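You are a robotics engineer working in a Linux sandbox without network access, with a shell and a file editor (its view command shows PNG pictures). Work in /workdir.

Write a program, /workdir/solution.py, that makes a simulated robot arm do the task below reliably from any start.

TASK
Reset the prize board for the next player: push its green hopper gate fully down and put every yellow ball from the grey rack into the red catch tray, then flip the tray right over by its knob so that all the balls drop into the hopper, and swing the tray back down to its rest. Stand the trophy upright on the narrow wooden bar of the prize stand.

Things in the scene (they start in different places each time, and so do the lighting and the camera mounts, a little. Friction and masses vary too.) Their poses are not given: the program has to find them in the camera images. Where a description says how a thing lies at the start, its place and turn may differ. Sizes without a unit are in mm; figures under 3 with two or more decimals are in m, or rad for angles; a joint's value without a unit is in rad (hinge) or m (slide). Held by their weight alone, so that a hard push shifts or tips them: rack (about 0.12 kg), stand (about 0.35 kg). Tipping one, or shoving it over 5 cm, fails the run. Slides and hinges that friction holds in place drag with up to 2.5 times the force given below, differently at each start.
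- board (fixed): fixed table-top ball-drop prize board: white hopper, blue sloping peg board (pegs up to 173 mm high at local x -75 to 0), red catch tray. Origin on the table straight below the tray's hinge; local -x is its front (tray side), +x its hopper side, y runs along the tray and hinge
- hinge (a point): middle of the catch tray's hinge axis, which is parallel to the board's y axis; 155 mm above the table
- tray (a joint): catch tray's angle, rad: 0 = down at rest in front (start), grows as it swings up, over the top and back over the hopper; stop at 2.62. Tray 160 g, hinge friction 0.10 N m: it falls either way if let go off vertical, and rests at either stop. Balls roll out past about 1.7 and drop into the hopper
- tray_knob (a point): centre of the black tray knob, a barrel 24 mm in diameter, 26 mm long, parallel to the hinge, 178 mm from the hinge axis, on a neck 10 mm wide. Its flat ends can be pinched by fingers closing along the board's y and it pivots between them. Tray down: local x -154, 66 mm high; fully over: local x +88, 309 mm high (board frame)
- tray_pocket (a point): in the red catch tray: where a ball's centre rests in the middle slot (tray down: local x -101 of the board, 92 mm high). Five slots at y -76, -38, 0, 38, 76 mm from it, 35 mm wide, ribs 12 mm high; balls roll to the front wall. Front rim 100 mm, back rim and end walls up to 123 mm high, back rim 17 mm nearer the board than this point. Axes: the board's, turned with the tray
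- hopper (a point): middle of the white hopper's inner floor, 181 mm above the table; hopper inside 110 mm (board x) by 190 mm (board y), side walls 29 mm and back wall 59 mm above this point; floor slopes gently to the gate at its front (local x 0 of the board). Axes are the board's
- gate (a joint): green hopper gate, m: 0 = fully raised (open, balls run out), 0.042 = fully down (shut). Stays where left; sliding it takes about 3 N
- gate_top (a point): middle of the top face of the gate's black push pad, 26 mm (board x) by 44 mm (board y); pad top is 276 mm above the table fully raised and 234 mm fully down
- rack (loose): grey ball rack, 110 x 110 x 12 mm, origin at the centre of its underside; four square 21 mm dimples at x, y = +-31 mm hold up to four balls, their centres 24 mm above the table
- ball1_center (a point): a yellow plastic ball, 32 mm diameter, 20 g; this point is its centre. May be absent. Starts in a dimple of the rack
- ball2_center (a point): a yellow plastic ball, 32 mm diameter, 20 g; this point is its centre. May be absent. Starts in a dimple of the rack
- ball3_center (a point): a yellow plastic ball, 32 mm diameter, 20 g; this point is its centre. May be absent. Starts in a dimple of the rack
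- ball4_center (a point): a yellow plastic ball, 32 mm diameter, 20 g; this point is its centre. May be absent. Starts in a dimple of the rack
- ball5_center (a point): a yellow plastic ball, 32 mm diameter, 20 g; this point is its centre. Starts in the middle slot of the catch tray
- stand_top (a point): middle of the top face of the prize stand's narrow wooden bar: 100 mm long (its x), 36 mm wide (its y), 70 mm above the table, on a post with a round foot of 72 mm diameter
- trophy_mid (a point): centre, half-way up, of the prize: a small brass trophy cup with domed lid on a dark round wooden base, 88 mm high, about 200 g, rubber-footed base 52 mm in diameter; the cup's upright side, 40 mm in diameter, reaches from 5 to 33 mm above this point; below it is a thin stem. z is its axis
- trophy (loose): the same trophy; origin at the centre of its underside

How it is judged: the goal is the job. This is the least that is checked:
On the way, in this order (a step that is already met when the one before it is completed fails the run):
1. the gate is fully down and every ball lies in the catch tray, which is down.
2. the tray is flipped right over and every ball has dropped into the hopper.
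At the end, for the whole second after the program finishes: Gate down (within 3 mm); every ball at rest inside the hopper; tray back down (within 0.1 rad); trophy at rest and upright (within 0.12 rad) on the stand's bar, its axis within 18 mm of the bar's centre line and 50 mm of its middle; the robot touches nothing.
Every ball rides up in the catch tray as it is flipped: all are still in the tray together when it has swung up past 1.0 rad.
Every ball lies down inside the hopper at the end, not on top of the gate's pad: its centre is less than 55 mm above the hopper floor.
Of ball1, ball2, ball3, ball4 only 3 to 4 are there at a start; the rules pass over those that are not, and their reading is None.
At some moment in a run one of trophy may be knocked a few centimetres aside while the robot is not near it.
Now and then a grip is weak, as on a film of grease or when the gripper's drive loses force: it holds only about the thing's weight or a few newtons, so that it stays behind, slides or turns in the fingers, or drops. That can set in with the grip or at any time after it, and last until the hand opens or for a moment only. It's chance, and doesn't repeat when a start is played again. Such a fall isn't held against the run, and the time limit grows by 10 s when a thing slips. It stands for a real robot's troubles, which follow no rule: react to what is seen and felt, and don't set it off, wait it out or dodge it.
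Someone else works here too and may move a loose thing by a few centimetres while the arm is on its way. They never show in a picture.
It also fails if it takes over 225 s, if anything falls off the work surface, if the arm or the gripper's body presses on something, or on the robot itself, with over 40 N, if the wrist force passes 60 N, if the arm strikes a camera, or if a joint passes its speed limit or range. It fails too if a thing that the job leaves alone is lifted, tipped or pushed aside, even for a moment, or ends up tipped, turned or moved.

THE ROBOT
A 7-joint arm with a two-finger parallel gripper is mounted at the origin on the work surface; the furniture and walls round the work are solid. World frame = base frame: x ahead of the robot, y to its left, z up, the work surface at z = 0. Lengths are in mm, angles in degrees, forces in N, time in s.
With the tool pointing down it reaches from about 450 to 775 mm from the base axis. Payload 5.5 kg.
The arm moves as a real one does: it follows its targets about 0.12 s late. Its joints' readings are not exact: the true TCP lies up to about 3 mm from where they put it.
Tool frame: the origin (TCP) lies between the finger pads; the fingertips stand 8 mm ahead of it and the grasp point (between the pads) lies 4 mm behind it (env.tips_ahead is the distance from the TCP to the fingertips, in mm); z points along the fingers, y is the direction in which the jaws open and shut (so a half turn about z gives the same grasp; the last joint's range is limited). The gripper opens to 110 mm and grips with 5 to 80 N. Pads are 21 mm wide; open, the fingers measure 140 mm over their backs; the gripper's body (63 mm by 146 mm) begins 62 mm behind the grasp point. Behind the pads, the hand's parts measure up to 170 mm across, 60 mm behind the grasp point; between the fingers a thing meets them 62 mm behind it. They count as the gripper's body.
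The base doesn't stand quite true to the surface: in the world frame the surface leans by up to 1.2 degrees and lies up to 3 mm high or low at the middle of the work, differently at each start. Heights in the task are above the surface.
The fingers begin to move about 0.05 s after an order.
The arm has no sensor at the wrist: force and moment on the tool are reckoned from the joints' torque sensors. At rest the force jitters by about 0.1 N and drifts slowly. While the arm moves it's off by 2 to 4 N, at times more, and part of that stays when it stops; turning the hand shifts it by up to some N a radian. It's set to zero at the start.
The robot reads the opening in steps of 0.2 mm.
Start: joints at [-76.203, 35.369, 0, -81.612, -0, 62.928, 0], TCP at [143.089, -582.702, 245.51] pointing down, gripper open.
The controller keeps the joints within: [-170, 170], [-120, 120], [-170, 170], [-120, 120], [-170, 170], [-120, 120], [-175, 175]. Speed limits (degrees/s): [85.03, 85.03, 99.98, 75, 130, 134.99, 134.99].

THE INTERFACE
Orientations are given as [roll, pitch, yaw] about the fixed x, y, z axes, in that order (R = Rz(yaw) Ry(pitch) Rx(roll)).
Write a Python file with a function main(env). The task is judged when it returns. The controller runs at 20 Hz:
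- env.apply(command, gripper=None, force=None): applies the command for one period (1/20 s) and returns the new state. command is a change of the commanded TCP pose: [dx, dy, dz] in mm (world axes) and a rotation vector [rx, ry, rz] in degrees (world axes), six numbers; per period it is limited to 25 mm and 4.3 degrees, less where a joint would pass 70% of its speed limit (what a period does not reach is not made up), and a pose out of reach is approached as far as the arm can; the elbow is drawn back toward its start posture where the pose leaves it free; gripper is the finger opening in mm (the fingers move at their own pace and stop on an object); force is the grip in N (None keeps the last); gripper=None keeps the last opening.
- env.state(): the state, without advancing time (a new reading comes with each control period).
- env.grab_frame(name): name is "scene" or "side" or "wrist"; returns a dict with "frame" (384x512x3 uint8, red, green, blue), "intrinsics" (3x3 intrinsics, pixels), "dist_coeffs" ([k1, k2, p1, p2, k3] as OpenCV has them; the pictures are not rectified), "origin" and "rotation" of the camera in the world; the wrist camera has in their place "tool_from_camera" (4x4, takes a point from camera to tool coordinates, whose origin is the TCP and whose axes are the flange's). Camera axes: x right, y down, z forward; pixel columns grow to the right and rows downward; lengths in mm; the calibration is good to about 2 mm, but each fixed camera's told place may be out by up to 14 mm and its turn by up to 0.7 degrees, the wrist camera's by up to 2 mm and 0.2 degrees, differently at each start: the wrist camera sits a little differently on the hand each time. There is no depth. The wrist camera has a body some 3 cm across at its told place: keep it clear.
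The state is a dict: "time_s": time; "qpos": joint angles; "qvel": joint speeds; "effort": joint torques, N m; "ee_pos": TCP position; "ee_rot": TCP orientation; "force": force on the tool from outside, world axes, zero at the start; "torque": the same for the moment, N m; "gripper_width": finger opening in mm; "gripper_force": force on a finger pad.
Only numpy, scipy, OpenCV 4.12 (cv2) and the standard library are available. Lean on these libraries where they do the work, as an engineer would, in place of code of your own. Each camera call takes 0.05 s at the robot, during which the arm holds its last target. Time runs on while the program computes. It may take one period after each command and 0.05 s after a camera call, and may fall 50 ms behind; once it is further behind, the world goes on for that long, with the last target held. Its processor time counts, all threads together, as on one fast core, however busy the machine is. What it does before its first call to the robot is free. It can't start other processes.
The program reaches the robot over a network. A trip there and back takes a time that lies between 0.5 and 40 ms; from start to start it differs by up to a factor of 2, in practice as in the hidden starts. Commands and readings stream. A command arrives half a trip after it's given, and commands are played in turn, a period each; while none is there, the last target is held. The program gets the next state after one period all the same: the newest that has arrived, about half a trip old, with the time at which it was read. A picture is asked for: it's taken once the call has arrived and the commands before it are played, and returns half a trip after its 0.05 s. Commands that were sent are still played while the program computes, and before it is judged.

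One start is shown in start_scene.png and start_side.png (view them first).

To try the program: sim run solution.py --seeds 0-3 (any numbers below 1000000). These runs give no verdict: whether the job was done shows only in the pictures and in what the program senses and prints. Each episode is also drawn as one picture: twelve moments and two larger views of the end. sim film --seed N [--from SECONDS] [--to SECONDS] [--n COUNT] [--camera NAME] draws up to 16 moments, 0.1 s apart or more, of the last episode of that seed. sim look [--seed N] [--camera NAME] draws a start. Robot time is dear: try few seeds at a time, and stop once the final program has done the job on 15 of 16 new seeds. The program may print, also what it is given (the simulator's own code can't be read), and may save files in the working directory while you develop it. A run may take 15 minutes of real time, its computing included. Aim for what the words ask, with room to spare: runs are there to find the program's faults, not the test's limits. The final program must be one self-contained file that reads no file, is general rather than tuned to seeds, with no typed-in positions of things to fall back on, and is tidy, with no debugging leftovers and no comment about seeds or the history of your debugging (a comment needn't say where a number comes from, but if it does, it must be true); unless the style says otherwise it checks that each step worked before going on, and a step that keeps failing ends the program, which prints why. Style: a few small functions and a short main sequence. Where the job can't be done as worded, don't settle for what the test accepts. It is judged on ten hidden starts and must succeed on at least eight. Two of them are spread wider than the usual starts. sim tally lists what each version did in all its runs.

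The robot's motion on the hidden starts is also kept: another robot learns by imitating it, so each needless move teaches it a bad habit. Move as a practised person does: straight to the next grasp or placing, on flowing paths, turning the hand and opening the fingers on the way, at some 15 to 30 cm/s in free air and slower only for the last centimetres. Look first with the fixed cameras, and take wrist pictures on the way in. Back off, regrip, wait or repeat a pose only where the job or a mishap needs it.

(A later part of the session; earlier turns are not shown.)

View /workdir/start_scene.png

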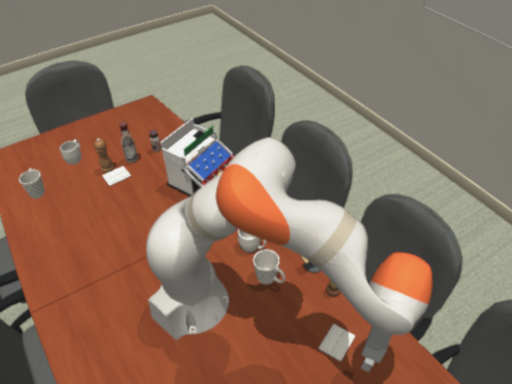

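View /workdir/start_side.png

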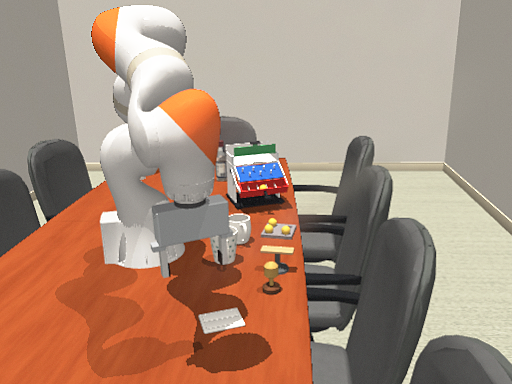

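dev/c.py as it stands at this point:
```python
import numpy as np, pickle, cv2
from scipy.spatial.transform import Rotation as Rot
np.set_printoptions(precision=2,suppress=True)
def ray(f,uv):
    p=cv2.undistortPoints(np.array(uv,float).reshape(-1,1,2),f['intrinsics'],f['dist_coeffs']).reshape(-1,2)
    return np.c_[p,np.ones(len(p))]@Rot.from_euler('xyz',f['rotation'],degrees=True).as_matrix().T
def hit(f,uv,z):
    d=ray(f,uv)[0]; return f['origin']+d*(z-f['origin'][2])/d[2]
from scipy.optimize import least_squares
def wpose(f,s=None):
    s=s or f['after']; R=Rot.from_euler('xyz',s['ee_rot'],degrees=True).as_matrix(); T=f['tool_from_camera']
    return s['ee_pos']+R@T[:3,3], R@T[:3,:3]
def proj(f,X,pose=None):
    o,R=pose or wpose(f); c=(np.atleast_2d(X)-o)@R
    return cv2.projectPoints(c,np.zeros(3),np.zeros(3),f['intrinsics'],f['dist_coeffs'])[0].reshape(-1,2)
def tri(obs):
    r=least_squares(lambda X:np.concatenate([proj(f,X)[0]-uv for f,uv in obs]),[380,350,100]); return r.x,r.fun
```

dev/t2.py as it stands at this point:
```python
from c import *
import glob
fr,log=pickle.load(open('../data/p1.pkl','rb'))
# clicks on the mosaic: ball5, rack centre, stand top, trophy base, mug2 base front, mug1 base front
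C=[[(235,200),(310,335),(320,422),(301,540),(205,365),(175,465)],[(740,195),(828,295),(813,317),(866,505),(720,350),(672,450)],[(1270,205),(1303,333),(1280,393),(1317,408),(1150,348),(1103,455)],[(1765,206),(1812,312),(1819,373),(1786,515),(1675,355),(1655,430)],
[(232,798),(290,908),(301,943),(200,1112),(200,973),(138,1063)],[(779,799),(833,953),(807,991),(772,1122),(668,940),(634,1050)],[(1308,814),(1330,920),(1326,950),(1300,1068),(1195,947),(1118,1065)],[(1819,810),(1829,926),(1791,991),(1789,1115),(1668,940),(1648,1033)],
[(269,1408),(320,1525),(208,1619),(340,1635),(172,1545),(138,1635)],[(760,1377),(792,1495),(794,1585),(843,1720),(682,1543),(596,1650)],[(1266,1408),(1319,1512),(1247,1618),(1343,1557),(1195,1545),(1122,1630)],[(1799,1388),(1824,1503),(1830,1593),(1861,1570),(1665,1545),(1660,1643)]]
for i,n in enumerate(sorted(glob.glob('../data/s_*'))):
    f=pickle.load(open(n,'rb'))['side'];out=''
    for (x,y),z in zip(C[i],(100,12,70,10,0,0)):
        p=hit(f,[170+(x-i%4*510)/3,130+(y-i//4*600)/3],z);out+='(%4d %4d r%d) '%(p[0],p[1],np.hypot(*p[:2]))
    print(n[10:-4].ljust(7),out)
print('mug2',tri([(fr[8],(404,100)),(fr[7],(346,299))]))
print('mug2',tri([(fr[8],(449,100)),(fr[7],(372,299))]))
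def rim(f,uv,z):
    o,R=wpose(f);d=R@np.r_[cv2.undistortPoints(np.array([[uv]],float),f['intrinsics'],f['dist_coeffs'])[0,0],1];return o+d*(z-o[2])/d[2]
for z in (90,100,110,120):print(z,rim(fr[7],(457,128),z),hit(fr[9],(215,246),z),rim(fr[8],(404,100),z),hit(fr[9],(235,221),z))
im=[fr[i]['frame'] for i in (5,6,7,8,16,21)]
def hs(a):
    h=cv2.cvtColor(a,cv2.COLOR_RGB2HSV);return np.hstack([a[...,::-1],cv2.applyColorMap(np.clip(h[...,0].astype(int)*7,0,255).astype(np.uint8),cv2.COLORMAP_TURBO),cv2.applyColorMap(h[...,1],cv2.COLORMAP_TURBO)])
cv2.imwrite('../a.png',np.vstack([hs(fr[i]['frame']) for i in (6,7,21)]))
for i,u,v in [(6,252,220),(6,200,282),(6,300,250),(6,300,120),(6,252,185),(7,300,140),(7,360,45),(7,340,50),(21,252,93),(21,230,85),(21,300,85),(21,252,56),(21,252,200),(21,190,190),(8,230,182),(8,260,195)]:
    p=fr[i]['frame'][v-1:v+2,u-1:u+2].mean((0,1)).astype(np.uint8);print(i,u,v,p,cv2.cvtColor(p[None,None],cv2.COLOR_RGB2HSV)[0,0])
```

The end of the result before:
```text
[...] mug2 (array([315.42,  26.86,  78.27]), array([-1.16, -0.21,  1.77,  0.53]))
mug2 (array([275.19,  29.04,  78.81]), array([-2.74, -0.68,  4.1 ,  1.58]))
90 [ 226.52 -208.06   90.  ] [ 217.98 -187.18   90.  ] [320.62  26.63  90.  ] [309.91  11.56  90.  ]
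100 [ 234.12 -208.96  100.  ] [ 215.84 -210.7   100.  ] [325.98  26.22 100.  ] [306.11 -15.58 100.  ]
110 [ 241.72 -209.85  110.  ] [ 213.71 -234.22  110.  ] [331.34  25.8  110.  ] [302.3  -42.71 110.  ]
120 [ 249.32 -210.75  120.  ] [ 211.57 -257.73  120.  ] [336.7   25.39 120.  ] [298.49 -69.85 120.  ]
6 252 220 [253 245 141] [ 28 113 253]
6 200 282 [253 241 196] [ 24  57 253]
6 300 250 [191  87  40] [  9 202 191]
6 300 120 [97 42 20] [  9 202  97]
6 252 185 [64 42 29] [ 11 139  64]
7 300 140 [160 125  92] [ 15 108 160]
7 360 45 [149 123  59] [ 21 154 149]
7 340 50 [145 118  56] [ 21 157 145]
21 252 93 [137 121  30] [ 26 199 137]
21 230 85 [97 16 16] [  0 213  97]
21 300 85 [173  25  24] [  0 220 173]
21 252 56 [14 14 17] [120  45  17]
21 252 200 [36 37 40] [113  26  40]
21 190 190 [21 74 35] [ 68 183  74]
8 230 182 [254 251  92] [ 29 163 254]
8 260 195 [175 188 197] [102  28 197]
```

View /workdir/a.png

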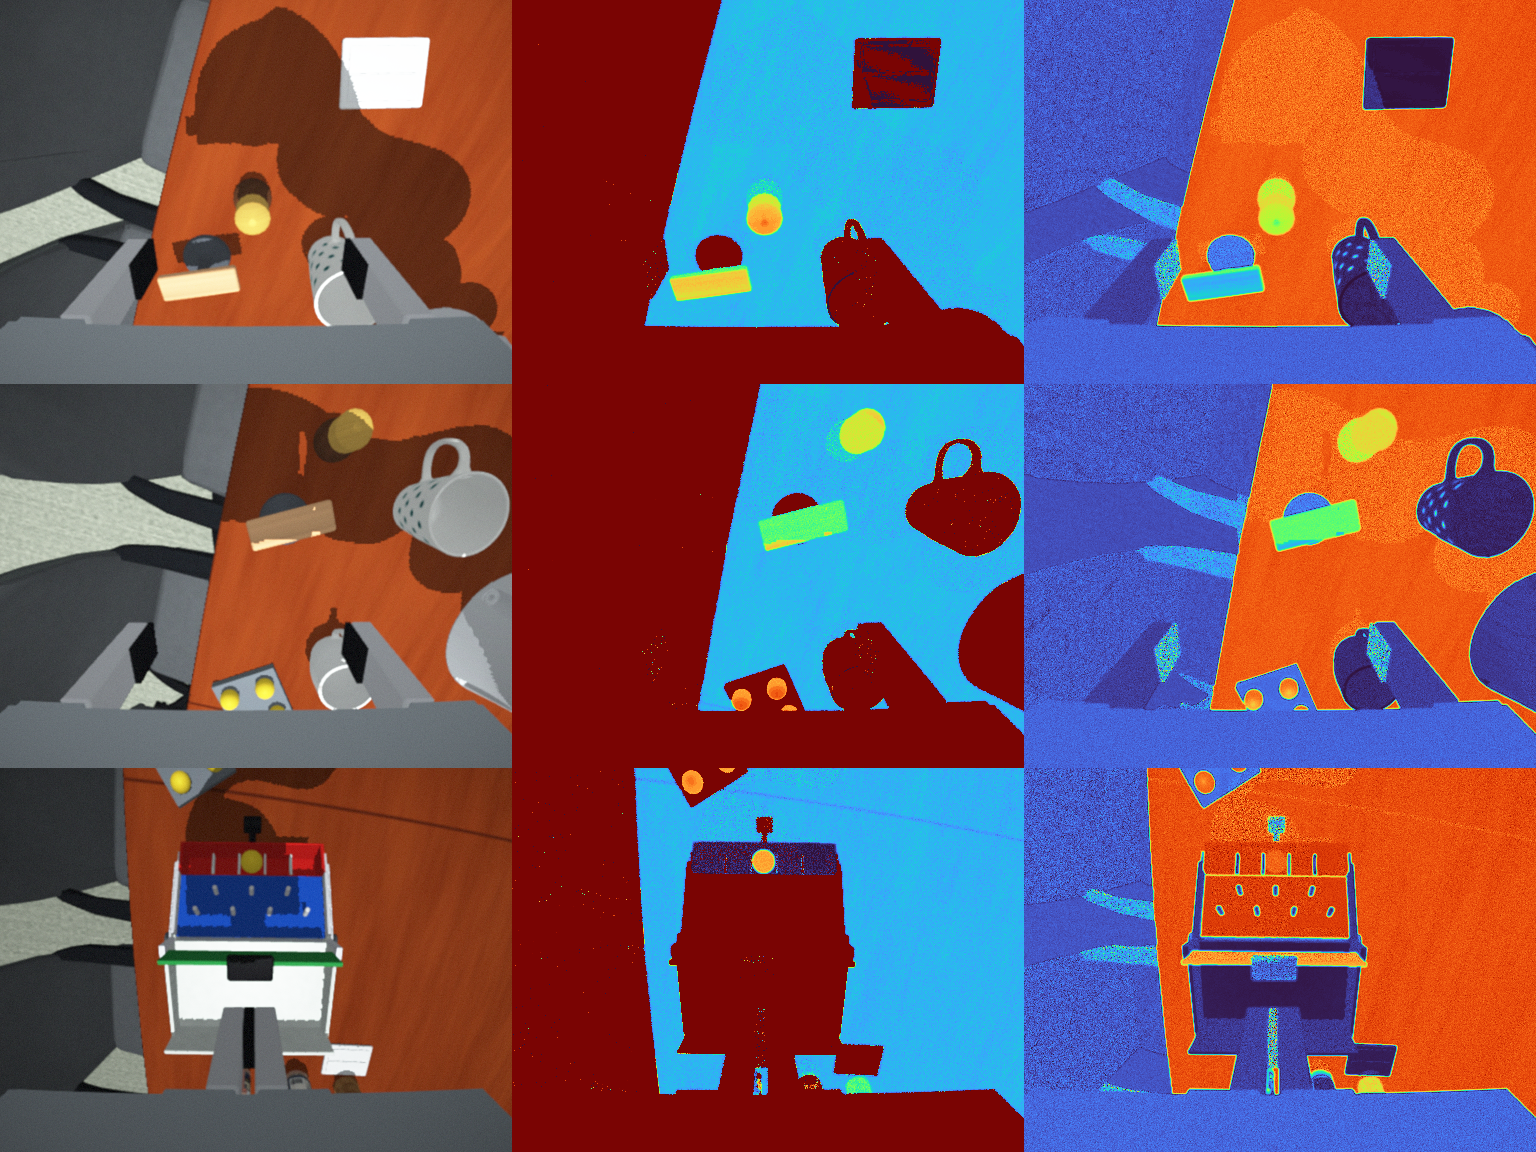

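```bash
cd /workdir/dev; cat > t3.py <<'E'
from c import *
import time
fr,log=pickle.load(open('../data/p1.pkl','rb'))
for i,f in enumerate(fr):
    if f['name']!='wrist':continue
    a,b=f['before'],f['after'];u=1-0.057/(b['time_s']-a['time_s']);s=dict(b,ee_pos=a['ee_pos']+(b['ee_pos']-a['ee_pos'])*u);o,R=wpose(f,s)
    im=f['frame'].astype(np.float32);r,g,bl=im.transpose(2,0,1)
    m=(g>.76*r)&(r>.9*g)&(bl<.55*g)&(g>50)
    out=''
    for c in cv2.findContours(m.astype(np.uint8),cv2.RETR_EXTERNAL,cv2.CHAIN_APPROX_NONE)[0]:
        if cv2.contourArea(c)<100:continue
        (cx,cy),(A,B),an=cv2.fitEllipse(c)
        p=cv2.ellipse2Poly((int(cx*64),int(cy*64)),(int(A*32),int(B*32)),int(an),0,350,10)/64
        n=p-[cx,cy];n/=np.linalg.norm(n,axis=1)[:,None]
        t=np.arange(-3,3.01,.5);q=(p[:,None]+n[:,None]*t[:,None]).astype(np.float32)
        v=cv2.remap(im,q,None,cv2.INTER_LINEAR)
        d=v[:,2]-v[:,-2];w=np.clip(((v-v[:,-2:-1])*d[:,None]).sum(2)/(d*d).sum(1)[:,None],0,1)
        w[:,:2]=1
        e=p+n*(t[0]-.25+.5*w.sum(1))[:,None]
        d=np.c_[cv2.undistortPoints(e[:,None],f['intrinsics'],f['dist_coeffs'])[:,0],np.ones(len(e))];d/=np.linalg.norm(d,axis=1)[:,None]
        x=np.linalg.lstsq(d,np.ones(len(d)),rcond=None)[0];ca=1/np.linalg.norm(x);D=16/np.sqrt(1-ca*ca)
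        res=np.std(np.arccos(d@x*ca))*D
        out+=' %s %.1f'%((o+R@x*ca*D).round(1),res)
    print(i,round(o[2]),out)
E
python3 t3.py
```

```text
2 372 
3 363  [ 310.8 -368.1  150.7] 4.6
4 354  [ 334.6 -344.1  150.3] 1.2
5 349  [ 346.3 -324.9  143. ] 1.0
6 349  [ 346.8 -324.2  143. ] 1.0
7 379  [486.8 102.6  27.5] 0.3 [428.5  84.4  21.5] 0.3 [ 371.8 -273.4  149.4] 0.8
8 329  [462.6 163.6  23.3] 0.3 [403.8 140.3  23.1] 0.2 [485.8 105.2  20.6] 0.1 [426.7  81.5  21.5] 0.1
11 335  [462.7 163.6  22.9] 0.2 [403.7 140.8  21.8] 0.2 [485.9 105.1  20.5] 0.1 [426.7  81.4  21.3] 0.1
12 362  [367.5 303.4  92.9] 0.6 [463.1 164.1  20. ] 0.1 [403.6 141.3  18.5] 0.1 [485.7 104.   22.3] 0.1 [426.9  80.9  23.3] 0.1
13 399  [368.8 296.7  99.3] 0.4 [463.8 163.7  16.5] 0.1 [404.2 139.5  20.3] 0.2 [485.2 103.4  24.5] 0.1 [426.8  80.7  23.6] 0.1
14 435  [368.2 298.5  96.8] 0.5 [463.3 161.7  20.8] 0.1 [404.2 138.8  23.7] 0.1 [485.6 103.2  22.2] 0.2 [427.   80.4  22.4] 0.1
15 456  [368.  298.2  96.8] 0.6 [463.3 161.2  20.8] 0.2 [404.4 138.5  23.3] 0.1 [486.7 102.3  18.1] 0.1 [427.3  79.9  21.6] 0.1
16 459  [368.  297.9  97.4] 0.6 [463.3 161.3  21.3] 0.1 [404.5 138.5  21.8] 0.1 [486.6 102.4  18.6] 0.2 [427.5  79.8  21.2] 0.1
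17 462  [367.9 298.3  97. ] 0.6 [463.4 161.6  20.7] 0.2 [404.5 138.6  21.6] 0.1 [486.6 102.6  18.8] 0.1 [427.2  80.5  23.3] 0.1
18 477  [367.4 299.3  92.8] 0.6 [462.8 160.9  20.9] 0.1 [404.2 138.1  21.2] 0.1 [488.5  99.9  10.1] 0.1 [427.3  79.3  18.7] 0.1
19 495  [367.  297.6  96.1] 0.3 [463.3 159.3  16.1] 0.2 [404.3 136.4  17.4] 0.2 [505.8  78.1 -63.7] 2.9
20 507  [366.9 297.3  94.4] 0.3 [465.6 154.7   4.5] 0.1
21 509  [366.8 297.5  94.4] 0.3 [465.2 155.3   6.4] 0.1
24 509  [366.8 297.6  94.3] 0.4 [471.4 146.6 -25.3] 1.4
25 509  [366.3 296.3  89.6] 0.5
26 509  [364.6 284.8  55.6] 1.4
27 509 
28 509 
29 489  [359.7 295.3  83.1] 1.0 [401.  137.6  23.4] 0.2 [458.6 159.2  20.2] 0.1 [421.5  74.1  12.9] 0.3 [468.7  59.6 -73.6] 3.2
30 489  [365.6 296.6  96. ] 0.3 [ 404.2   78.4 -153.8] 4.2
31 459  [367.9 299.1  92.3] 0.4 [464.  160.1  18.5] 0.1 [404.4 137.9  22.9] 0.1 [488.6 100.1  13.4] 0.1 [428.4  77.2  14. ] 0.2
32 329  [367.4 297.7  96.9] 0.2 [463.9 160.5  21.2] 0.1 [403.7 138.   25.5] 0.1 [486.9 101.4  20.9] 0.1 [433.2  73.7  -1.3] 1.5
33 241  [367.5 310.2  89.3] 1.5 [461.3 159.8  27.8] 0.1 [412.6 153.  -32.6] 4.6
```

```bash
cd /workdir; cat > solution.py <<'E'
"""Reset the prize board and stand the trophy on its bar. Units: mm, s, N, rad."""
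from collections import namedtuple

import cv2
import numpy as np
from scipy.optimize import least_squares
from scipy.spatial.transform import Rotation

# Robot
DT = 0.05
FREE, NEAR, CREEP = 270.0, 90.0, 20.0       # speeds: free air, last centimetres, feeling for contact
ACCEL, BRAKE = 1000.0, 600.0
TURN_RATE, TURN_ACCEL = 0.9, 2.5
SHOULDER = np.array([0.0, 0.0, 360.0])
WRIST_TO_TCP, MIN_FOLD = 275.5, 417.0       # MIN_FOLD: shoulder to wrist, elbow just inside its range
PICTURE_AGE = 0.057                         # age of a picture when the camera call returns
TIPS, GRASP = 8.0, 4.0                      # fingertips ahead of the TCP, grasp point behind it
UP = np.array([0.0, 0.0, 1.0])
TRIES = 4

# Prize board, in its own frame
PEGS = np.array([[-65.4, y, 150.0] for y in (-46, 0, 46)] + [[-42.4, y, 166.5] for y in (-69, -23, 23, 69)])
HINGE, KNOB = np.array([0.0, 0.0, 155.0]), np.array([-154.0, 0.0, 66.0])
PAD_UP, PAD_DOWN = np.array([-9.0, 0.0, 276.0]), np.array([-9.0, 0.0, 234.0])
SLOTS = np.array([[-101.0, y, 92.0] for y in (0, 38, -38, 76, -76)])
TRAY_OVER = 2.62

# Loose things
BALL_R, BALL_ON_RACK = 16.0, 24.0
BAR_TOP, CUP_MID = 70.0, 63.0
BAR = np.array([[x, y, z] for x in (-50, 50) for y in (-18, 18) for z in (BAR_TOP - 8, BAR_TOP)])
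BRASS = np.array([[r * np.cos(a), r * np.sin(a), z] for a in np.arange(32) * np.pi / 16
                  for z, r in ((14, 5), (49, 20), (77, 20), (83, 15), (88, 3))])

Fit = namedtuple("Fit", "pos yaw error")


class Failure(Exception):
    """A step that could not be done."""


def length(v):
    return np.linalg.norm(v, axis=-1)


def limited(v, most):
    return v * min(1.0, most / max(length(v), 1e-9))


def turn(axis, angle):
    return Rotation.from_euler(axis, angle)


# ---------------------------------------------------------------- pictures

class View:
    """A picture with its camera's pose, and the colour masks of the things in the scene."""

    def __init__(self, shot, origin, rot):
        self.rgb = shot["frame"].astype(np.float32)
        self.lens = shot["intrinsics"], shot["dist_coeffs"]
        self.origin, self.rot = origin, rot.as_matrix()
        smooth = cv2.GaussianBlur(shot["frame"], (3, 3), 0)
        hue, sat, val = cv2.split(cv2.cvtColor(smooth, cv2.COLOR_RGB2HSV))
        r, g, b = cv2.split(smooth.astype(np.float32))
        warm = (hue >= 13) & (hue <= 34) & (val > 60)
        self.yellow = warm & (hue >= 17) & (b < 0.64 * g)
        self.wood = warm & (b >= 0.62 * g) & (sat > 30) & (val > 90)
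        self.blue = (b > 1.3 * g) & (b > 1.9 * r) & (val > 45)
        self.red = ((hue <= 3) | (hue >= 172)) & (sat > 130) & (val > 45)
        self.black = (val < 60) & (r < 1.5 * b + 3)

    def project(self, points):
        local = (np.atleast_2d(points) - self.origin) @ self.rot
        return cv2.projectPoints(local, np.zeros(3), np.zeros(3), *self.lens)[0][:, 0]

    def flat(self, pixels):
        """Undistorted image coordinates at unit depth."""
        return cv2.undistortPoints(np.asarray(pixels, float).reshape(-1, 1, 2), *self.lens)[:, 0]

    def flat_of(self, points):
        local = (points - self.origin) @ self.rot
        return local[:, :2] / local[:, 2:]

    def rays(self, pixels):
        rays = np.insert(self.flat(pixels), 2, 1.0, axis=1) @ self.rot.T
        return rays / length(rays)[:, None]

    def at_height(self, pixels, z):
        rays = self.rays(pixels)
        return self.origin + rays * (z - self.origin[2]) / rays[:, 2:]

    def share(self, mask, points):
        """Share of the points that fall on the mask."""
        pixels = self.project(points).astype(np.float32)[None]
        return cv2.remap(mask.astype(np.uint8), pixels, None, cv2.INTER_NEAREST).mean()

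    def outlines(self, mask, min_area):
        """Outlines of the mask's blobs, each point moved onto the colour edge."""
        mask = cv2.morphologyEx(mask.astype(np.uint8), cv2.MORPH_OPEN, np.ones((3, 3)))
        steps = np.arange(-3, 3.1, 0.5)
        for contour in cv2.findContours(mask, cv2.RETR_EXTERNAL, cv2.CHAIN_APPROX_NONE)[0]:
            if not min_area < cv2.contourArea(contour) < 20000:
                continue
            points = contour[:, 0].astype(float)
            along = np.roll(points, -3, axis=0) - np.roll(points, 3, axis=0)
            normal = along[:, ::-1] * [-1, 1] / (length(along)[:, None] + 1e-6)
            grid = (points[:, None] + normal[:, None] * steps[:, None]).astype(np.float32)
            colour = cv2.remap(self.rgb, grid, None, cv2.INTER_LINEAR, borderMode=cv2.BORDER_REPLICATE)
            colour -= colour[:, -2:-1].copy()
            inner = colour[:, 2]
            inside = np.clip(np.einsum("nsc,nc->ns", colour, inner) / (length(inner)[:, None] ** 2 + 1), 0, 1)
            yield points + normal * (steps[2] - 0.25 + 0.5 * inside[:, 2:].sum(axis=1))[:, None]


def blobs(mask, least, most):
    """Centroids of the mask's blobs within a range of areas, largest first."""
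    _, _, stats, centres = cv2.connectedComponentsWithStats(mask.astype(np.uint8), connectivity=4)
    areas = stats[:, cv2.CC_STAT_AREA]
    return centres[[i for i in np.argsort(-areas) if i and least <= areas[i] <= most]]


def find_balls(view):
    """Ball centres, from the cone of rays that graze each yellow blob."""
    balls = []
    for outline in view.outlines(view.yellow, 120):
        rays = view.rays(outline)
        keep = np.ones(len(rays), bool)
        for _ in range(4):
            axis = np.linalg.lstsq(rays[keep], np.ones(keep.sum()), rcond=None)[0]
            half = np.arccos(min(1 / length(axis), 0.99999))
            off = BALL_R * (np.arccos(np.minimum(rays @ axis / length(axis), 1)) / half - 1)
            keep = off > min(-0.4, np.percentile(off, 15))
        if np.mean(np.abs(off) < 0.7) > 0.75:
            balls.append(view.origin + axis / length(axis) * BALL_R / np.sin(half))
    return balls


def fit_outline(view, outline, model, ground, yaw=None, slack=10.0):
    """Place a convex model (its yaw too, if a guess is given) so that its silhouette fills an outline."""
    angles = np.arange(36) * np.pi / 18
    directions = np.array([np.cos(angles), np.sin(angles)])
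    extent = (view.flat(outline) @ directions).max(axis=0)
    centre = view.at_height(outline.mean(axis=0), ground + model[:, 2].mean())[0]
    scale = length(centre - view.origin)

    def residual(p):
        points = p[:3] + (model if yaw is None else turn("z", p[3]).apply(model))
        misfit = scale * ((view.flat_of(points) @ directions).max(axis=0) - extent)
        return np.append(misfit, (p[2] - ground) / slack)

    guess = [*centre[:2], ground] + ([] if yaw is None else [yaw])
    result = least_squares(residual, guess, method="lm", xtol=1e-4, ftol=1e-3, max_nfev=40)
    return Fit(result.x[:3], 0.0 if yaw is None else result.x[3], np.sqrt(np.mean(result.fun ** 2)))


def best(fits, tolerance):
    return min((fit for fit in fits if fit.error < tolerance), key=lambda fit: fit.error, default=None)


def find_bar(view, ground):
    fits = []
    for outline in view.outlines(view.wood, 500):
        corners = cv2.boxPoints(cv2.minAreaRect(view.at_height(outline, ground + BAR_TOP)[:, :2].astype(np.float32)))
        short, long = sorted(np.diff(corners[:3], axis=0), key=length)
        if 88 < length(long) < 118 and 28 < length(short) < 52:
            fits.append(fit_outline(view, outline, BAR, ground, np.arctan2(long[1], long[0])))
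    return best(fits, 1.5)


def find_trophy(view, ground):
    """The trophy standing upright on a surface at the given height."""
    fits = []
    for outline in view.outlines(view.yellow, 400):
        size = min(cv2.minAreaRect(view.at_height(outline, ground + CUP_MID)[:, :2].astype(np.float32))[1])
        if 34 < size < 52:
            fits.append(fit_outline(view, outline, BRASS, ground, slack=1.0))
    return best(fits, 2.0)


class Board:
    """The board's pose, fitted to its pegs and knob in all wrist pictures so far."""

    def __init__(self):
        self.pos = self.rot = None
        self.sightings = []

    def world(self, local):
        return self.pos + self.rot.apply(local)

    def local(self, world):
        return self.rot.inv().apply(world - self.pos)

    def hand(self):
        """Fingers down, closing along the hinge, the camera on the board's front side."""
        return self.rot * turn("x", np.pi)

    def guess(self, view, pegs):
        points = view.at_height(pegs, PEGS[:, 2].mean())
        middle = points.mean(axis=0)
        spread, axes = np.linalg.svd(points[:, :2] - middle[:2])[1:]
        back = axes[1] * np.sign(np.median((points - middle)[:, :2] @ axes[1]))
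        if 105 < spread[0] < 140:
            self.rot = turn("z", np.arctan2(back[1], back[0]))
            self.pos = middle - self.rot.apply(PEGS.mean(axis=0))

    def update(self, view):
        pegs = blobs(~view.blue, 8, 400)
        if self.pos is None and len(pegs) == len(PEGS):
            self.guess(view, pegs)
        if self.pos is None:
            return
        knobs = blobs(cv2.morphologyEx(view.black.astype(np.uint8), cv2.MORPH_OPEN, self.neck(view)), 80, 3000)
        for model, seen, gate in ((PEGS, pegs, 8), (KNOB[None], knobs, 12)):
            for point, pixel in zip(model, view.project(self.world(model))):
                if len(seen) and length(seen - pixel).min() < gate:
                    self.sightings.append((point, view.origin, view.rays(seen[length(seen - pixel).argmin()])[0]))
        self.refit()

    def neck(self, view):
        """A disc wide enough to wipe the knob's neck from a mask."""
        size = int(15 * view.lens[0][0, 0] / length(self.world(KNOB) - view.origin)) | 1
        return cv2.getStructuringElement(cv2.MORPH_ELLIPSE, (size, size))

    def refit(self):
        points, origins, rays = map(np.array, zip(*self.sightings))

        def residual(p):
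            placed = p[:3] + Rotation.from_euler("xyz", p[3:]).apply(points)
            return np.append(np.cross(placed - origins, rays), p[3:5] / 0.02)

        p = least_squares(residual, [*self.pos, *self.rot.as_euler("xyz")], loss="soft_l1", x_scale="jac",
                          ftol=1e-3, max_nfev=10).x
        self.pos, self.rot = p[:3], Rotation.from_euler("xyz", p[3:])


class Scene:
    """What is known of the things on the table."""

    def __init__(self):
        self.board = Board()
        self.stand = self.trophy = None
        self.balls = []         # balls seen outside the tray
        self.ball_count = 4     # at least three from the rack, and the one in the tray

    def ground(self, point):
        """Height of the table near a point, from the board's and the stand's feet."""
        feet = np.array([thing.pos for thing in (self.board, self.stand) if thing and thing.pos is not None])
        if not len(feet):
            return 0.0
        rows = np.vstack([np.insert(feet[:, :2] - point[:2], 2, 1.0, axis=1), np.diag([100, 100, 0])])
        return np.linalg.lstsq(rows, np.append(feet[:, 2], np.zeros(3)), rcond=None)[0][2]

    def note_prize(self, view):
        self.stand = find_bar(view, self.ground(view.origin)) or self.stand
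        self.trophy = find_trophy(view, self.ground(view.origin)) or self.trophy

    def loose_balls(self, view):
        return [ball for ball in find_balls(view) if -10 < ball[2] - self.ground(ball) < 45]

    def filled_slots(self, view):
        patch = np.array([[x, y, 0] for x in (-8, -4, 0) for y in (-6, 0, 6)])
        return [view.share(view.yellow, self.board.world(slot + patch)) > 0.5 for slot in SLOTS]


# ---------------------------------------------------------------- motion

def within_reach(pos, rot):
    """Lean the hand outward where the elbow could not fold far enough for an upright one."""
    lack = MIN_FOLD - length(pos - rot.apply(UP) * WRIST_TO_TCP - SHOULDER)
    if lack <= 0:
        return rot
    axis = np.cross(UP, pos)
    return Rotation.from_rotvec(axis / length(axis) * lack / WRIST_TO_TCP) * rot


class Arm:
    """Smooth Cartesian motion. A move that ends within `blend` of its goal flows into the next."""

    def __init__(self, env):
        self.env, self.state = env, env.state()
        self.pos, self.rot = self.measured(self.state)
        self.aim = self.sent = self.rot
        self.vel, self.spin = np.zeros(3), 0.0
        self.opening, self.squeeze = None, 20.0

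    @staticmethod
    def measured(state):
        return np.array(state["ee_pos"]), Rotation.from_euler("xyz", state["ee_rot"], degrees=True)

    @property
    def force(self):
        return np.array(self.state["force"])

    @property
    def width(self):
        return self.state["gripper_width"]

    def step(self, pos):
        """One period: go to `pos` and turn on toward the aimed orientation."""
        gap = (self.aim * self.rot.inv()).as_rotvec()
        self.spin = min(self.spin + TURN_ACCEL * DT, TURN_RATE, np.sqrt(TURN_ACCEL * length(gap)))
        self.rot = Rotation.from_rotvec(limited(gap, self.spin * DT)) * self.rot
        rot = within_reach(pos, self.rot)
        command = np.append(pos - self.pos, (rot * self.sent.inv()).as_rotvec(degrees=True))
        self.state = self.env.apply(command, gripper=self.opening, force=self.squeeze)
        self.vel, self.pos, self.sent = (pos - self.pos) / DT, pos, rot

    def move(self, goal, speed=FREE, blend=0.0, end_speed=0.0, until=None):
        """Head for a goal; True if `until` ended the move."""
        while length(goal - self.pos) > max(blend, 0.05):
            gap = goal - self.pos
            pace = min(speed, np.sqrt(end_speed ** 2 + 2 * BRAKE * length(gap)) - BRAKE * DT / 2 * (not end_speed))
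            wanted = limited(gap / DT, max(pace, 10.0))
            self.step(self.pos + DT * (self.vel + limited(wanted - self.vel, ACCEL * DT)))
            if until and until():
                return True
        return False

    def hold(self, seconds, until=None):
        for _ in range(round(seconds / DT)):
            self.step(self.pos)
            if until and until():
                return

    def settle(self):
        self.hold(0.5, lambda: length(self.measured(self.state)[0] - self.pos) < 1.0)

    def press(self, goal, threshold):
        """Creep toward a goal until pushed back; True on contact."""
        back, zero = (self.pos - goal) / length(self.pos - goal), self.force
        return self.move(goal, CREEP, until=lambda: (self.force - zero) @ back > threshold)

    def grip(self, squeeze):
        """Close the fingers and return the width at which they stopped."""
        self.opening, self.squeeze = 0.0, squeeze
        widths = []

        def stopped():
            widths.append(self.width)
            return len(widths) > 3 and abs(widths[-1] - widths[-2]) < 0.3

        self.hold(2.0, stopped)
        return self.width

    def release(self, opening):
        enough = min(opening - 1, self.width + 4)
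        self.opening = opening
        self.hold(1.0, lambda: self.width > enough)

    def look(self, camera="wrist"):
        before = self.env.state()
        shot = self.env.grab_frame(camera)
        self.state = self.env.state()
        if camera != "wrist":
            return View(shot, shot["origin"], Rotation.from_euler("xyz", shot["rotation"], degrees=True))
        (pos0, rot0), (pos1, rot1) = self.measured(before), self.measured(self.state)
        back = PICTURE_AGE / max(self.state["time_s"] - before["time_s"], PICTURE_AGE)
        pos = pos1 + back * (pos0 - pos1)
        rot = Rotation.from_rotvec(back * (rot0 * rot1.inv()).as_rotvec()) * rot1
        mount = np.array(shot["tool_from_camera"])
        return View(shot, pos + rot.apply(mount[:3, 3]), rot * Rotation.from_matrix(mount[:3, :3]))


def arc(start, end, spacing):
    """Evenly spaced waypoints that swing round the robot's base; the last is `end`."""
    polar = [[np.arctan2(p[1], p[0]), length(p[:2]), p[2]] for p in (start, end)]
    count = max(1, round(length(end - start) / spacing))
    return [np.array([r * np.cos(a), r * np.sin(a), z]) for a, r, z in np.linspace(*polar, count + 1)[1:]]


# ---------------------------------------------------------------- the job

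def rough_board(view):
    """Middle of the blue peg board, or None."""
    blue = blobs(view.blue, 100, np.inf)
    return view.at_height(blue[0], PEGS[:, 2].mean())[0] if len(blue) else None


def survey(arm, scene):
    """Swing over the table to the board, noting everything that passes under the wrist camera."""
    rough = rough_board(arm.look("side"))
    if rough is None:
        rough = rough_board(arm.look("scene"))
    if rough is None:
        raise Failure("the fixed cameras do not show the board")
    height = PAD_UP[2] + 55
    for waypoint in arc(arm.pos, np.append(rough[:2], height), 170)[:-1]:
        arm.move(waypoint, blend=60)
        view = arm.look()
        scene.note_prize(view)
        scene.balls = max(scene.loose_balls(view), scene.balls, key=len)
        if rough_board(view) is not None:
            break
    for blend in (120, 70, 30, 0, 0):
        seen = rough_board(view)
        rough = rough if seen is None else seen
        arm.move(np.append(rough[:2], height), blend=blend)
        view = arm.look()
        scene.balls = max(scene.loose_balls(view), scene.balls, key=len)
        scene.board.update(view)
        if scene.board.pos is not None:
            return
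    raise Failure("the board's pegs were not found")


def shut_gate(arm, board):
    arm.opening, arm.aim = 0.0, board.hand()
    for _ in range(TRIES):
        arm.move(board.world(PAD_UP + UP * (TIPS + 35)), blend=15)
        arm.hold(2.0, lambda: arm.width < 12) if arm.width > 12 else None
        board.update(arm.look())
        shut = board.world(PAD_DOWN + UP * TIPS)
        arm.aim = board.hand()
        arm.move(board.world(PAD_UP + UP * TIPS), NEAR, blend=5, end_speed=60)
        zero = arm.force
        pushed_back = lambda: (arm.force - zero)[2] > 16
        stopped = (arm.move(shut + 6 * UP, 60, blend=1, end_speed=CREEP, until=pushed_back)
                   or arm.move(shut - 8 * UP, CREEP, until=pushed_back))
        depth = (arm.measured(arm.state)[0] - shut)[2]
        print("gate", stopped, depth)
        if stopped and depth < 4:
            arm.move(shut + 45 * UP, blend=25)
            return
    raise Failure("the gate does not go fully down")


def pick_ball(arm, scene, ball):
    """Grasp the ball last seen at `ball` and lift it; False if it is not in the fingers then."""
    arm.opening, arm.aim = 50.0, scene.board.hand()
    arm.move(ball + 80 * UP, blend=70)
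    for height, blend in ((80, 25), (45, 12)) * 2:
        seen = scene.loose_balls(arm.look())
        if not seen:
            return False
        before, ball = ball, min(seen, key=lambda other: length(other - ball))
        scene.balls = [other for other in seen if other is not ball]
        print("ball", height, ball.round(1), len(seen))
        if height == 80 and blend == 25 and length((ball - arm.pos)[:2]) < 6 and arm.pos[2] < ball[2] + 65:
            break
        arm.move(ball + height * UP, blend=blend, end_speed=NEAR)
    arm.move(ball + UP, NEAR)
    arm.settle()
    if not 28 < arm.grip(15) < 36:
        arm.release(50.0)
    arm.move(ball + 85 * UP, blend=35)
    return 28 < arm.width < 36


def drop_ball(arm, board, slot):
    """Let the held ball go just above a slot, the fingertips clear of the balls and end walls."""
    place = board.world([slot[0] - 2.5, slot[1], (123 if abs(slot[1]) > 50 else 111) + TIPS])
    above = board.world([slot[0] - 2.5, slot[1], 165])
    arm.move(above, blend=20)
    arm.move(place, NEAR)
    arm.settle()
    arm.release(42.0)
    arm.move(above, blend=12)


def load_tray(arm, scene):
    board = scene.board
    filled = [True, False, False, False, False]
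    failures = 0
    while scene.balls:
        ball = max(scene.balls, key=lambda other: board.local(other)[0])
        if pick_ball(arm, scene, ball):
            drop_ball(arm, board, SLOTS[filled.index(False)])
            filled = scene.filled_slots(arm.look())
            print(filled)
        else:
            failures += 1
            if failures > TRIES:
                raise Failure("a ball cannot be picked up")


def knob_at(angle):
    return HINGE + turn("y", angle).apply(KNOB - HINGE)


def swing(arm, board, start, end):
    """Lead the pinched knob round the hinge."""
    angle, rate, sign = start, 0.0, np.sign(end - start)
    while abs(end - angle) > 1e-3:
        rate = min(rate + 2.0 * DT, 1.1, np.sqrt(2.0 * abs(end - angle)), abs(end - angle) / DT)
        angle += sign * rate * DT
        arm.step(board.world(knob_at(angle) - GRASP * UP))
        if arm.width < 20:
            raise Failure("lost the knob")


def flip_tray(arm, scene):
    board = scene.board
    arm.opening = 50.0
    arm.move(board.world(KNOB + 70 * UP), blend=15)
    board.update(arm.look())
    arm.move(board.world(KNOB + 20 * UP), blend=5, end_speed=NEAR)
    arm.move(board.world(KNOB - GRASP * UP), NEAR)
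    arm.settle()
    print("knob", arm.grip(12))
    swing(arm, board, 0.0, TRAY_OVER - 0.03)
    arm.hold(0.5)
    swing(arm, board, TRAY_OVER - 0.03, 0.02)
    arm.settle()
    arm.release(50.0)
    arm.move(board.world(KNOB + 110 * UP), blend=30)
    print(scene.filled_slots(arm.look()))


def place_trophy(arm, scene):
    arm.opening = 70.0
    for waypoint in arc(arm.pos, scene.trophy.pos + 170 * UP, 170):
        arm.move(waypoint, blend=60)
    scene.note_prize(arm.look())
    arm.move(scene.trophy.pos + 135 * UP, blend=15)
    scene.note_prize(arm.look())
    print(scene.trophy, scene.stand)
    foot = scene.trophy.pos
    arm.move(foot + 90 * UP, blend=5, end_speed=NEAR)
    arm.move(foot + (CUP_MID - GRASP) * UP, NEAR)
    arm.settle()
    print("trophy", arm.grip(30))
    carry = (CUP_MID - GRASP + BAR_TOP) * UP
    arm.move(foot + carry + 25 * UP, blend=30)
    arm.look()
    arm.move(scene.stand.pos + carry + 25 * UP, blend=10)
    print(find_bar(arm.look(), scene.stand.pos[2]))
    arm.move(scene.stand.pos + carry + 6 * UP, NEAR, blend=1, end_speed=CREEP)
    print(arm.press(scene.stand.pos + carry - 8 * UP, 5), arm.measured(arm.state)[0] - scene.stand.pos - carry)
    arm.release(70.0)
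    arm.move(arm.pos + 70 * UP)
    print(find_trophy(arm.look(), scene.stand.pos[2] + BAR_TOP))


def main(env):
    arm, scene = Arm(env), Scene()
    try:
        survey(arm, scene)
        print(scene.stand, scene.trophy, np.round(scene.balls), scene.board.pos, scene.board.rot.as_euler("xyz", degrees=True))
        shut_gate(arm, scene.board)
        load_tray(arm, scene)
        flip_tray(arm, scene)
        print(scene.board.pos, scene.board.rot.as_euler("xyz", degrees=True))
        place_trophy(arm, scene)
    except Failure as failure:
        print("Stopped:", failure)
E
cat > dev/rec.py <<'E'

_main=main
def main(env):
    import pickle,sys,traceback,time
    np.set_printoptions(precision=2,suppress=True,linewidth=160)
    log=[];fr=[]
    class W:
        tips_ahead=env.tips_ahead
        def state(s):return env.state()
        def apply(s,c,gripper=None,force=None):
            st=env.apply(c,gripper=gripper,force=force)
            f=sys._getframe(1);names=[]
            while f and f.f_code.co_name!='main':names.append(f.f_code.co_name);f=f.f_back
            log.append((np.array(c),gripper,force,st,'/'.join(names[:0:-1])));return st
        def grab_frame(s,n):
            a=env.state();f=env.grab_frame(n);fr.append(dict(f,name=n,before=a,after=env.state(),tag=sys._getframe(2).f_code.co_name));return f
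    try:_main(W())
    except Exception:traceback.print_exc(file=sys.stdout)
    k=int(abs(fr[0]['origin'][0]*1000));print('rec',k)
    pickle.dump((fr,log),open('/workdir/data/r_%d.pkl'%k,'wb'))
E
cat > dev/go.sh <<'E'
cd /workdir; cat solution.py dev/rec.py > dev/recorded.py; sim run dev/recorded.py --seeds $1
E
cat > dev/off.py <<'E'
import sys,pickle,time,glob;sys.path.insert(0,'/workdir')
from solution import *
np.set_printoptions(precision=1,suppress=True,linewidth=200)
def view(f):
    class E:
        k=0
        def state(s):s.k+=1;return f.get('before' if s.k<3 else 'after',dict(ee_pos=[0,0,0],ee_rot=[0,0,0]))
        def grab_frame(s,n):return f
    return Arm(E()).look(f.get('name','side'))
def load(k):return pickle.load(open('/workdir/data/%s.pkl'%k,'rb'))
def sheet(ims,n=4,name='a'):
    ims=list(ims);ims+=[ims[0]*0]*(-len(ims)%n);cv2.imwrite('/workdir/%s.png'%name,np.vstack([np.hstack(ims[i:i+n]) for i in range(0,len(ims),n)]))
def lab(f,t):return cv2.putText(f['frame'][...,::-1].copy(),t,(5,375),0,.6,(255,255,0),2)
E
cd dev; python3 -c "
from off import *
fr,log=load('p1');sc=Scene()
for i,f in enumerate(fr):
    if f['name']!='wrist':print(rough_board(view(f)));continue
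    t=time.time();v=view(f);t1=time.time();b=find_bar(v,-5);tr=find_trophy(v,-5);t2=time.time();B=sc.loose_balls(v);t3=time.time()
    if i in(14,15,18,19,32):sc.board.update(v);print(sc.board.pos,sc.board.rot.as_euler('xyz',degrees=True),len(sc.board.sightings),sc.filled_slots(v))
    print(i,b,tr,len(B),np.diff([t,t1,t2,t3,time.time()])*1000)
for n in glob.glob('../data/s_*'):
    d=pickle.load(open(n,'rb'));print(n,rough_board(view(d['side'])),rough_board(view(d['scene'])))
print([ (round(s['time_s'],2),round(s['gripper_width'])) for _,s in log[185:215]])
"
```

```text
[368.1 314.7 159.4]
[334.  370.  159.4]
2 None None 0 [11.8  1.3  0.3  0. ]
3 None None 0 [14.1  2.3  3.5  0. ]
4 None Fit(pos=array([ 345.1, -287.2,   -4.7]), yaw=0.0, error=np.float64(0.31148062147426653)) 0 [12.1 12.7  3.1  0. ]
5 Fit(pos=array([ 406. , -179.7,  -11.7]), yaw=np.float64(0.26230544512880055), error=np.float64(0.7311699543210759)) Fit(pos=array([ 344.4, -288. ,   -4.6]), yaw=0.0, error=np.float64(0.23399116544095414)) 0 [10.6 11.9  2.8  0. ]
6 Fit(pos=array([ 406.3, -178.4,  -13. ]), yaw=np.float64(0.25571218509781496), error=np.float64(0.9312385876098118)) Fit(pos=array([ 344.4, -288.1,   -4.6]), yaw=0.0, error=np.float64(0.21992321010104812)) 0 [12.4 11.   3.1  0. ]
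7 Fit(pos=array([ 402.2, -187.1,  -10.6]), yaw=np.float64(0.2583094811225037), error=np.float64(0.45837025569680634)) Fit(pos=array([ 343. , -288.8,   -4.5]), yaw=0.0, error=np.float64(0.2550077386659474)) 2 [11.2 12.7  7.2  0. ]
8 None None 4 [11.8  3.6  8.5  0. ]
[345.4 317.1 159.4]
None
11 None None 4 [11.7  3.6  8.5  0. ]
12 None None 4 [10.8  8.1 10.5  0. ]
13 None None 4 [11.   6.8 11.5  0. ]
[382.2 398.6   6.3] [-0.  -0.1 81.6] 8 [np.True_, np.False_, np.False_, np.False_, np.False_]
14 None None 4 [11.7  2.  10.7 24.8]
[382.5 398.5   6.9] [-0.1 -0.3 81.4] 16 [np.True_, np.False_, np.False_, np.False_, np.False_]
15 None None 4 [13.   1.5 13.  16.7]
16 None None 4 [12.7  1.4 13.2  0. ]
17 None None 4 [13.3  1.2 13.5  0. ]
[382.6 398.3   6.5] [-0.2 -0.2 81.3] 24 [np.True_, np.False_, np.False_, np.False_, np.False_]
18 None None 4 [11.7  1.7 13.4 17.5]
[382.7 398.4   6.2] [-0.2 -0.2 81.3] 32 [np.True_, np.False_, np.False_, np.False_, np.False_]
19 None None 2 [12.7  1.8 10.4 14.3]
20 None None 1 [12.3  1.2  6.1  0. ]
21 None None 1 [13.   1.3  6.2  0. ]
[363.4 315.7 159.4]
[412.  341.  159.4]
24 None None 0 [12.8  1.1  5.5  0. ]
25 None None 0 [13.1  1.4  3.4  0. ]
26 None None 0 [12.2  1.1  3.3  0. ]
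27 None None 0 [14.   1.1  0.4  0. ]
28 None None 0 [13.1  1.4  0.3  0. ]
29 None None 3 [12.6  1.  11.9  0. ]
30 None None 0 [11.2  4.5  6.6  0. ]
31 None None 4 [12.8  3.4 13.3  0. ]
[382.6 398.2   6.1] [-0.2 -0.1 81.3] 34 [np.True_, np.False_, np.False_, np.False_, np.False_]
32 None None 3 [12.6  8.8 12.7 18.4]
33 None None 1 [13.5  7.9  9.2  0. ]
../data/s_126690.pkl [453.4 199.1 159.4] None
../data/s_94305.pkl [445.9 338.7 159.4] [418.5 376.7 159.4]
../data/s_125064.pkl [444.3 226.5 159.4] None
../data/s_114978.pkl [417.5 252.1 159.4] [381.1 318.6 159.4]
../data/s_129555.pkl [414.5 116.7 159.4] None
../data/s_109808.pkl [404.6 293.2 159.4] [390.2 344.  159.4]
../data/s_131467.pkl [438.2 236.  159.4] [448.7 328.9 159.4]
../data/s_123229.pkl [428.3 359.3 159.4] [393.3 396.3 159.4]
../data/s_86736.pkl [406.3 128.4 159.4] None
../data/s_123336.pkl [449.3 329.2 159.4] None
../data/s_103369.pkl [403.9 335.3 159.4] [376.  332.3 159.4]
../data/s_111569.pkl [413.6 262.8 159.4] [439.5 323.  159.4]
[(9.55, 111), (9.6, 104), (9.65, 88), (9.7, 68), (9.75, 48), (9.8, 27), (9.87, 7), (9.92, 2), (9.97, 1), (10.02, 0), (10.07, 0), (10.12, 0), (10.17, 0), (10.23, 0), (10.28, 0), (10.33, 0), (10.38, 0), (10.43, 0), (10.48, 0), (10.53, 0), (10.6, 0), (10.65, 0), (10.7, 0), (10.75, 0), (10.8, 0), (10.85, 0), (10.9, 0), (10.97, 0), (11.02, 0), (11.07, 0)]
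```

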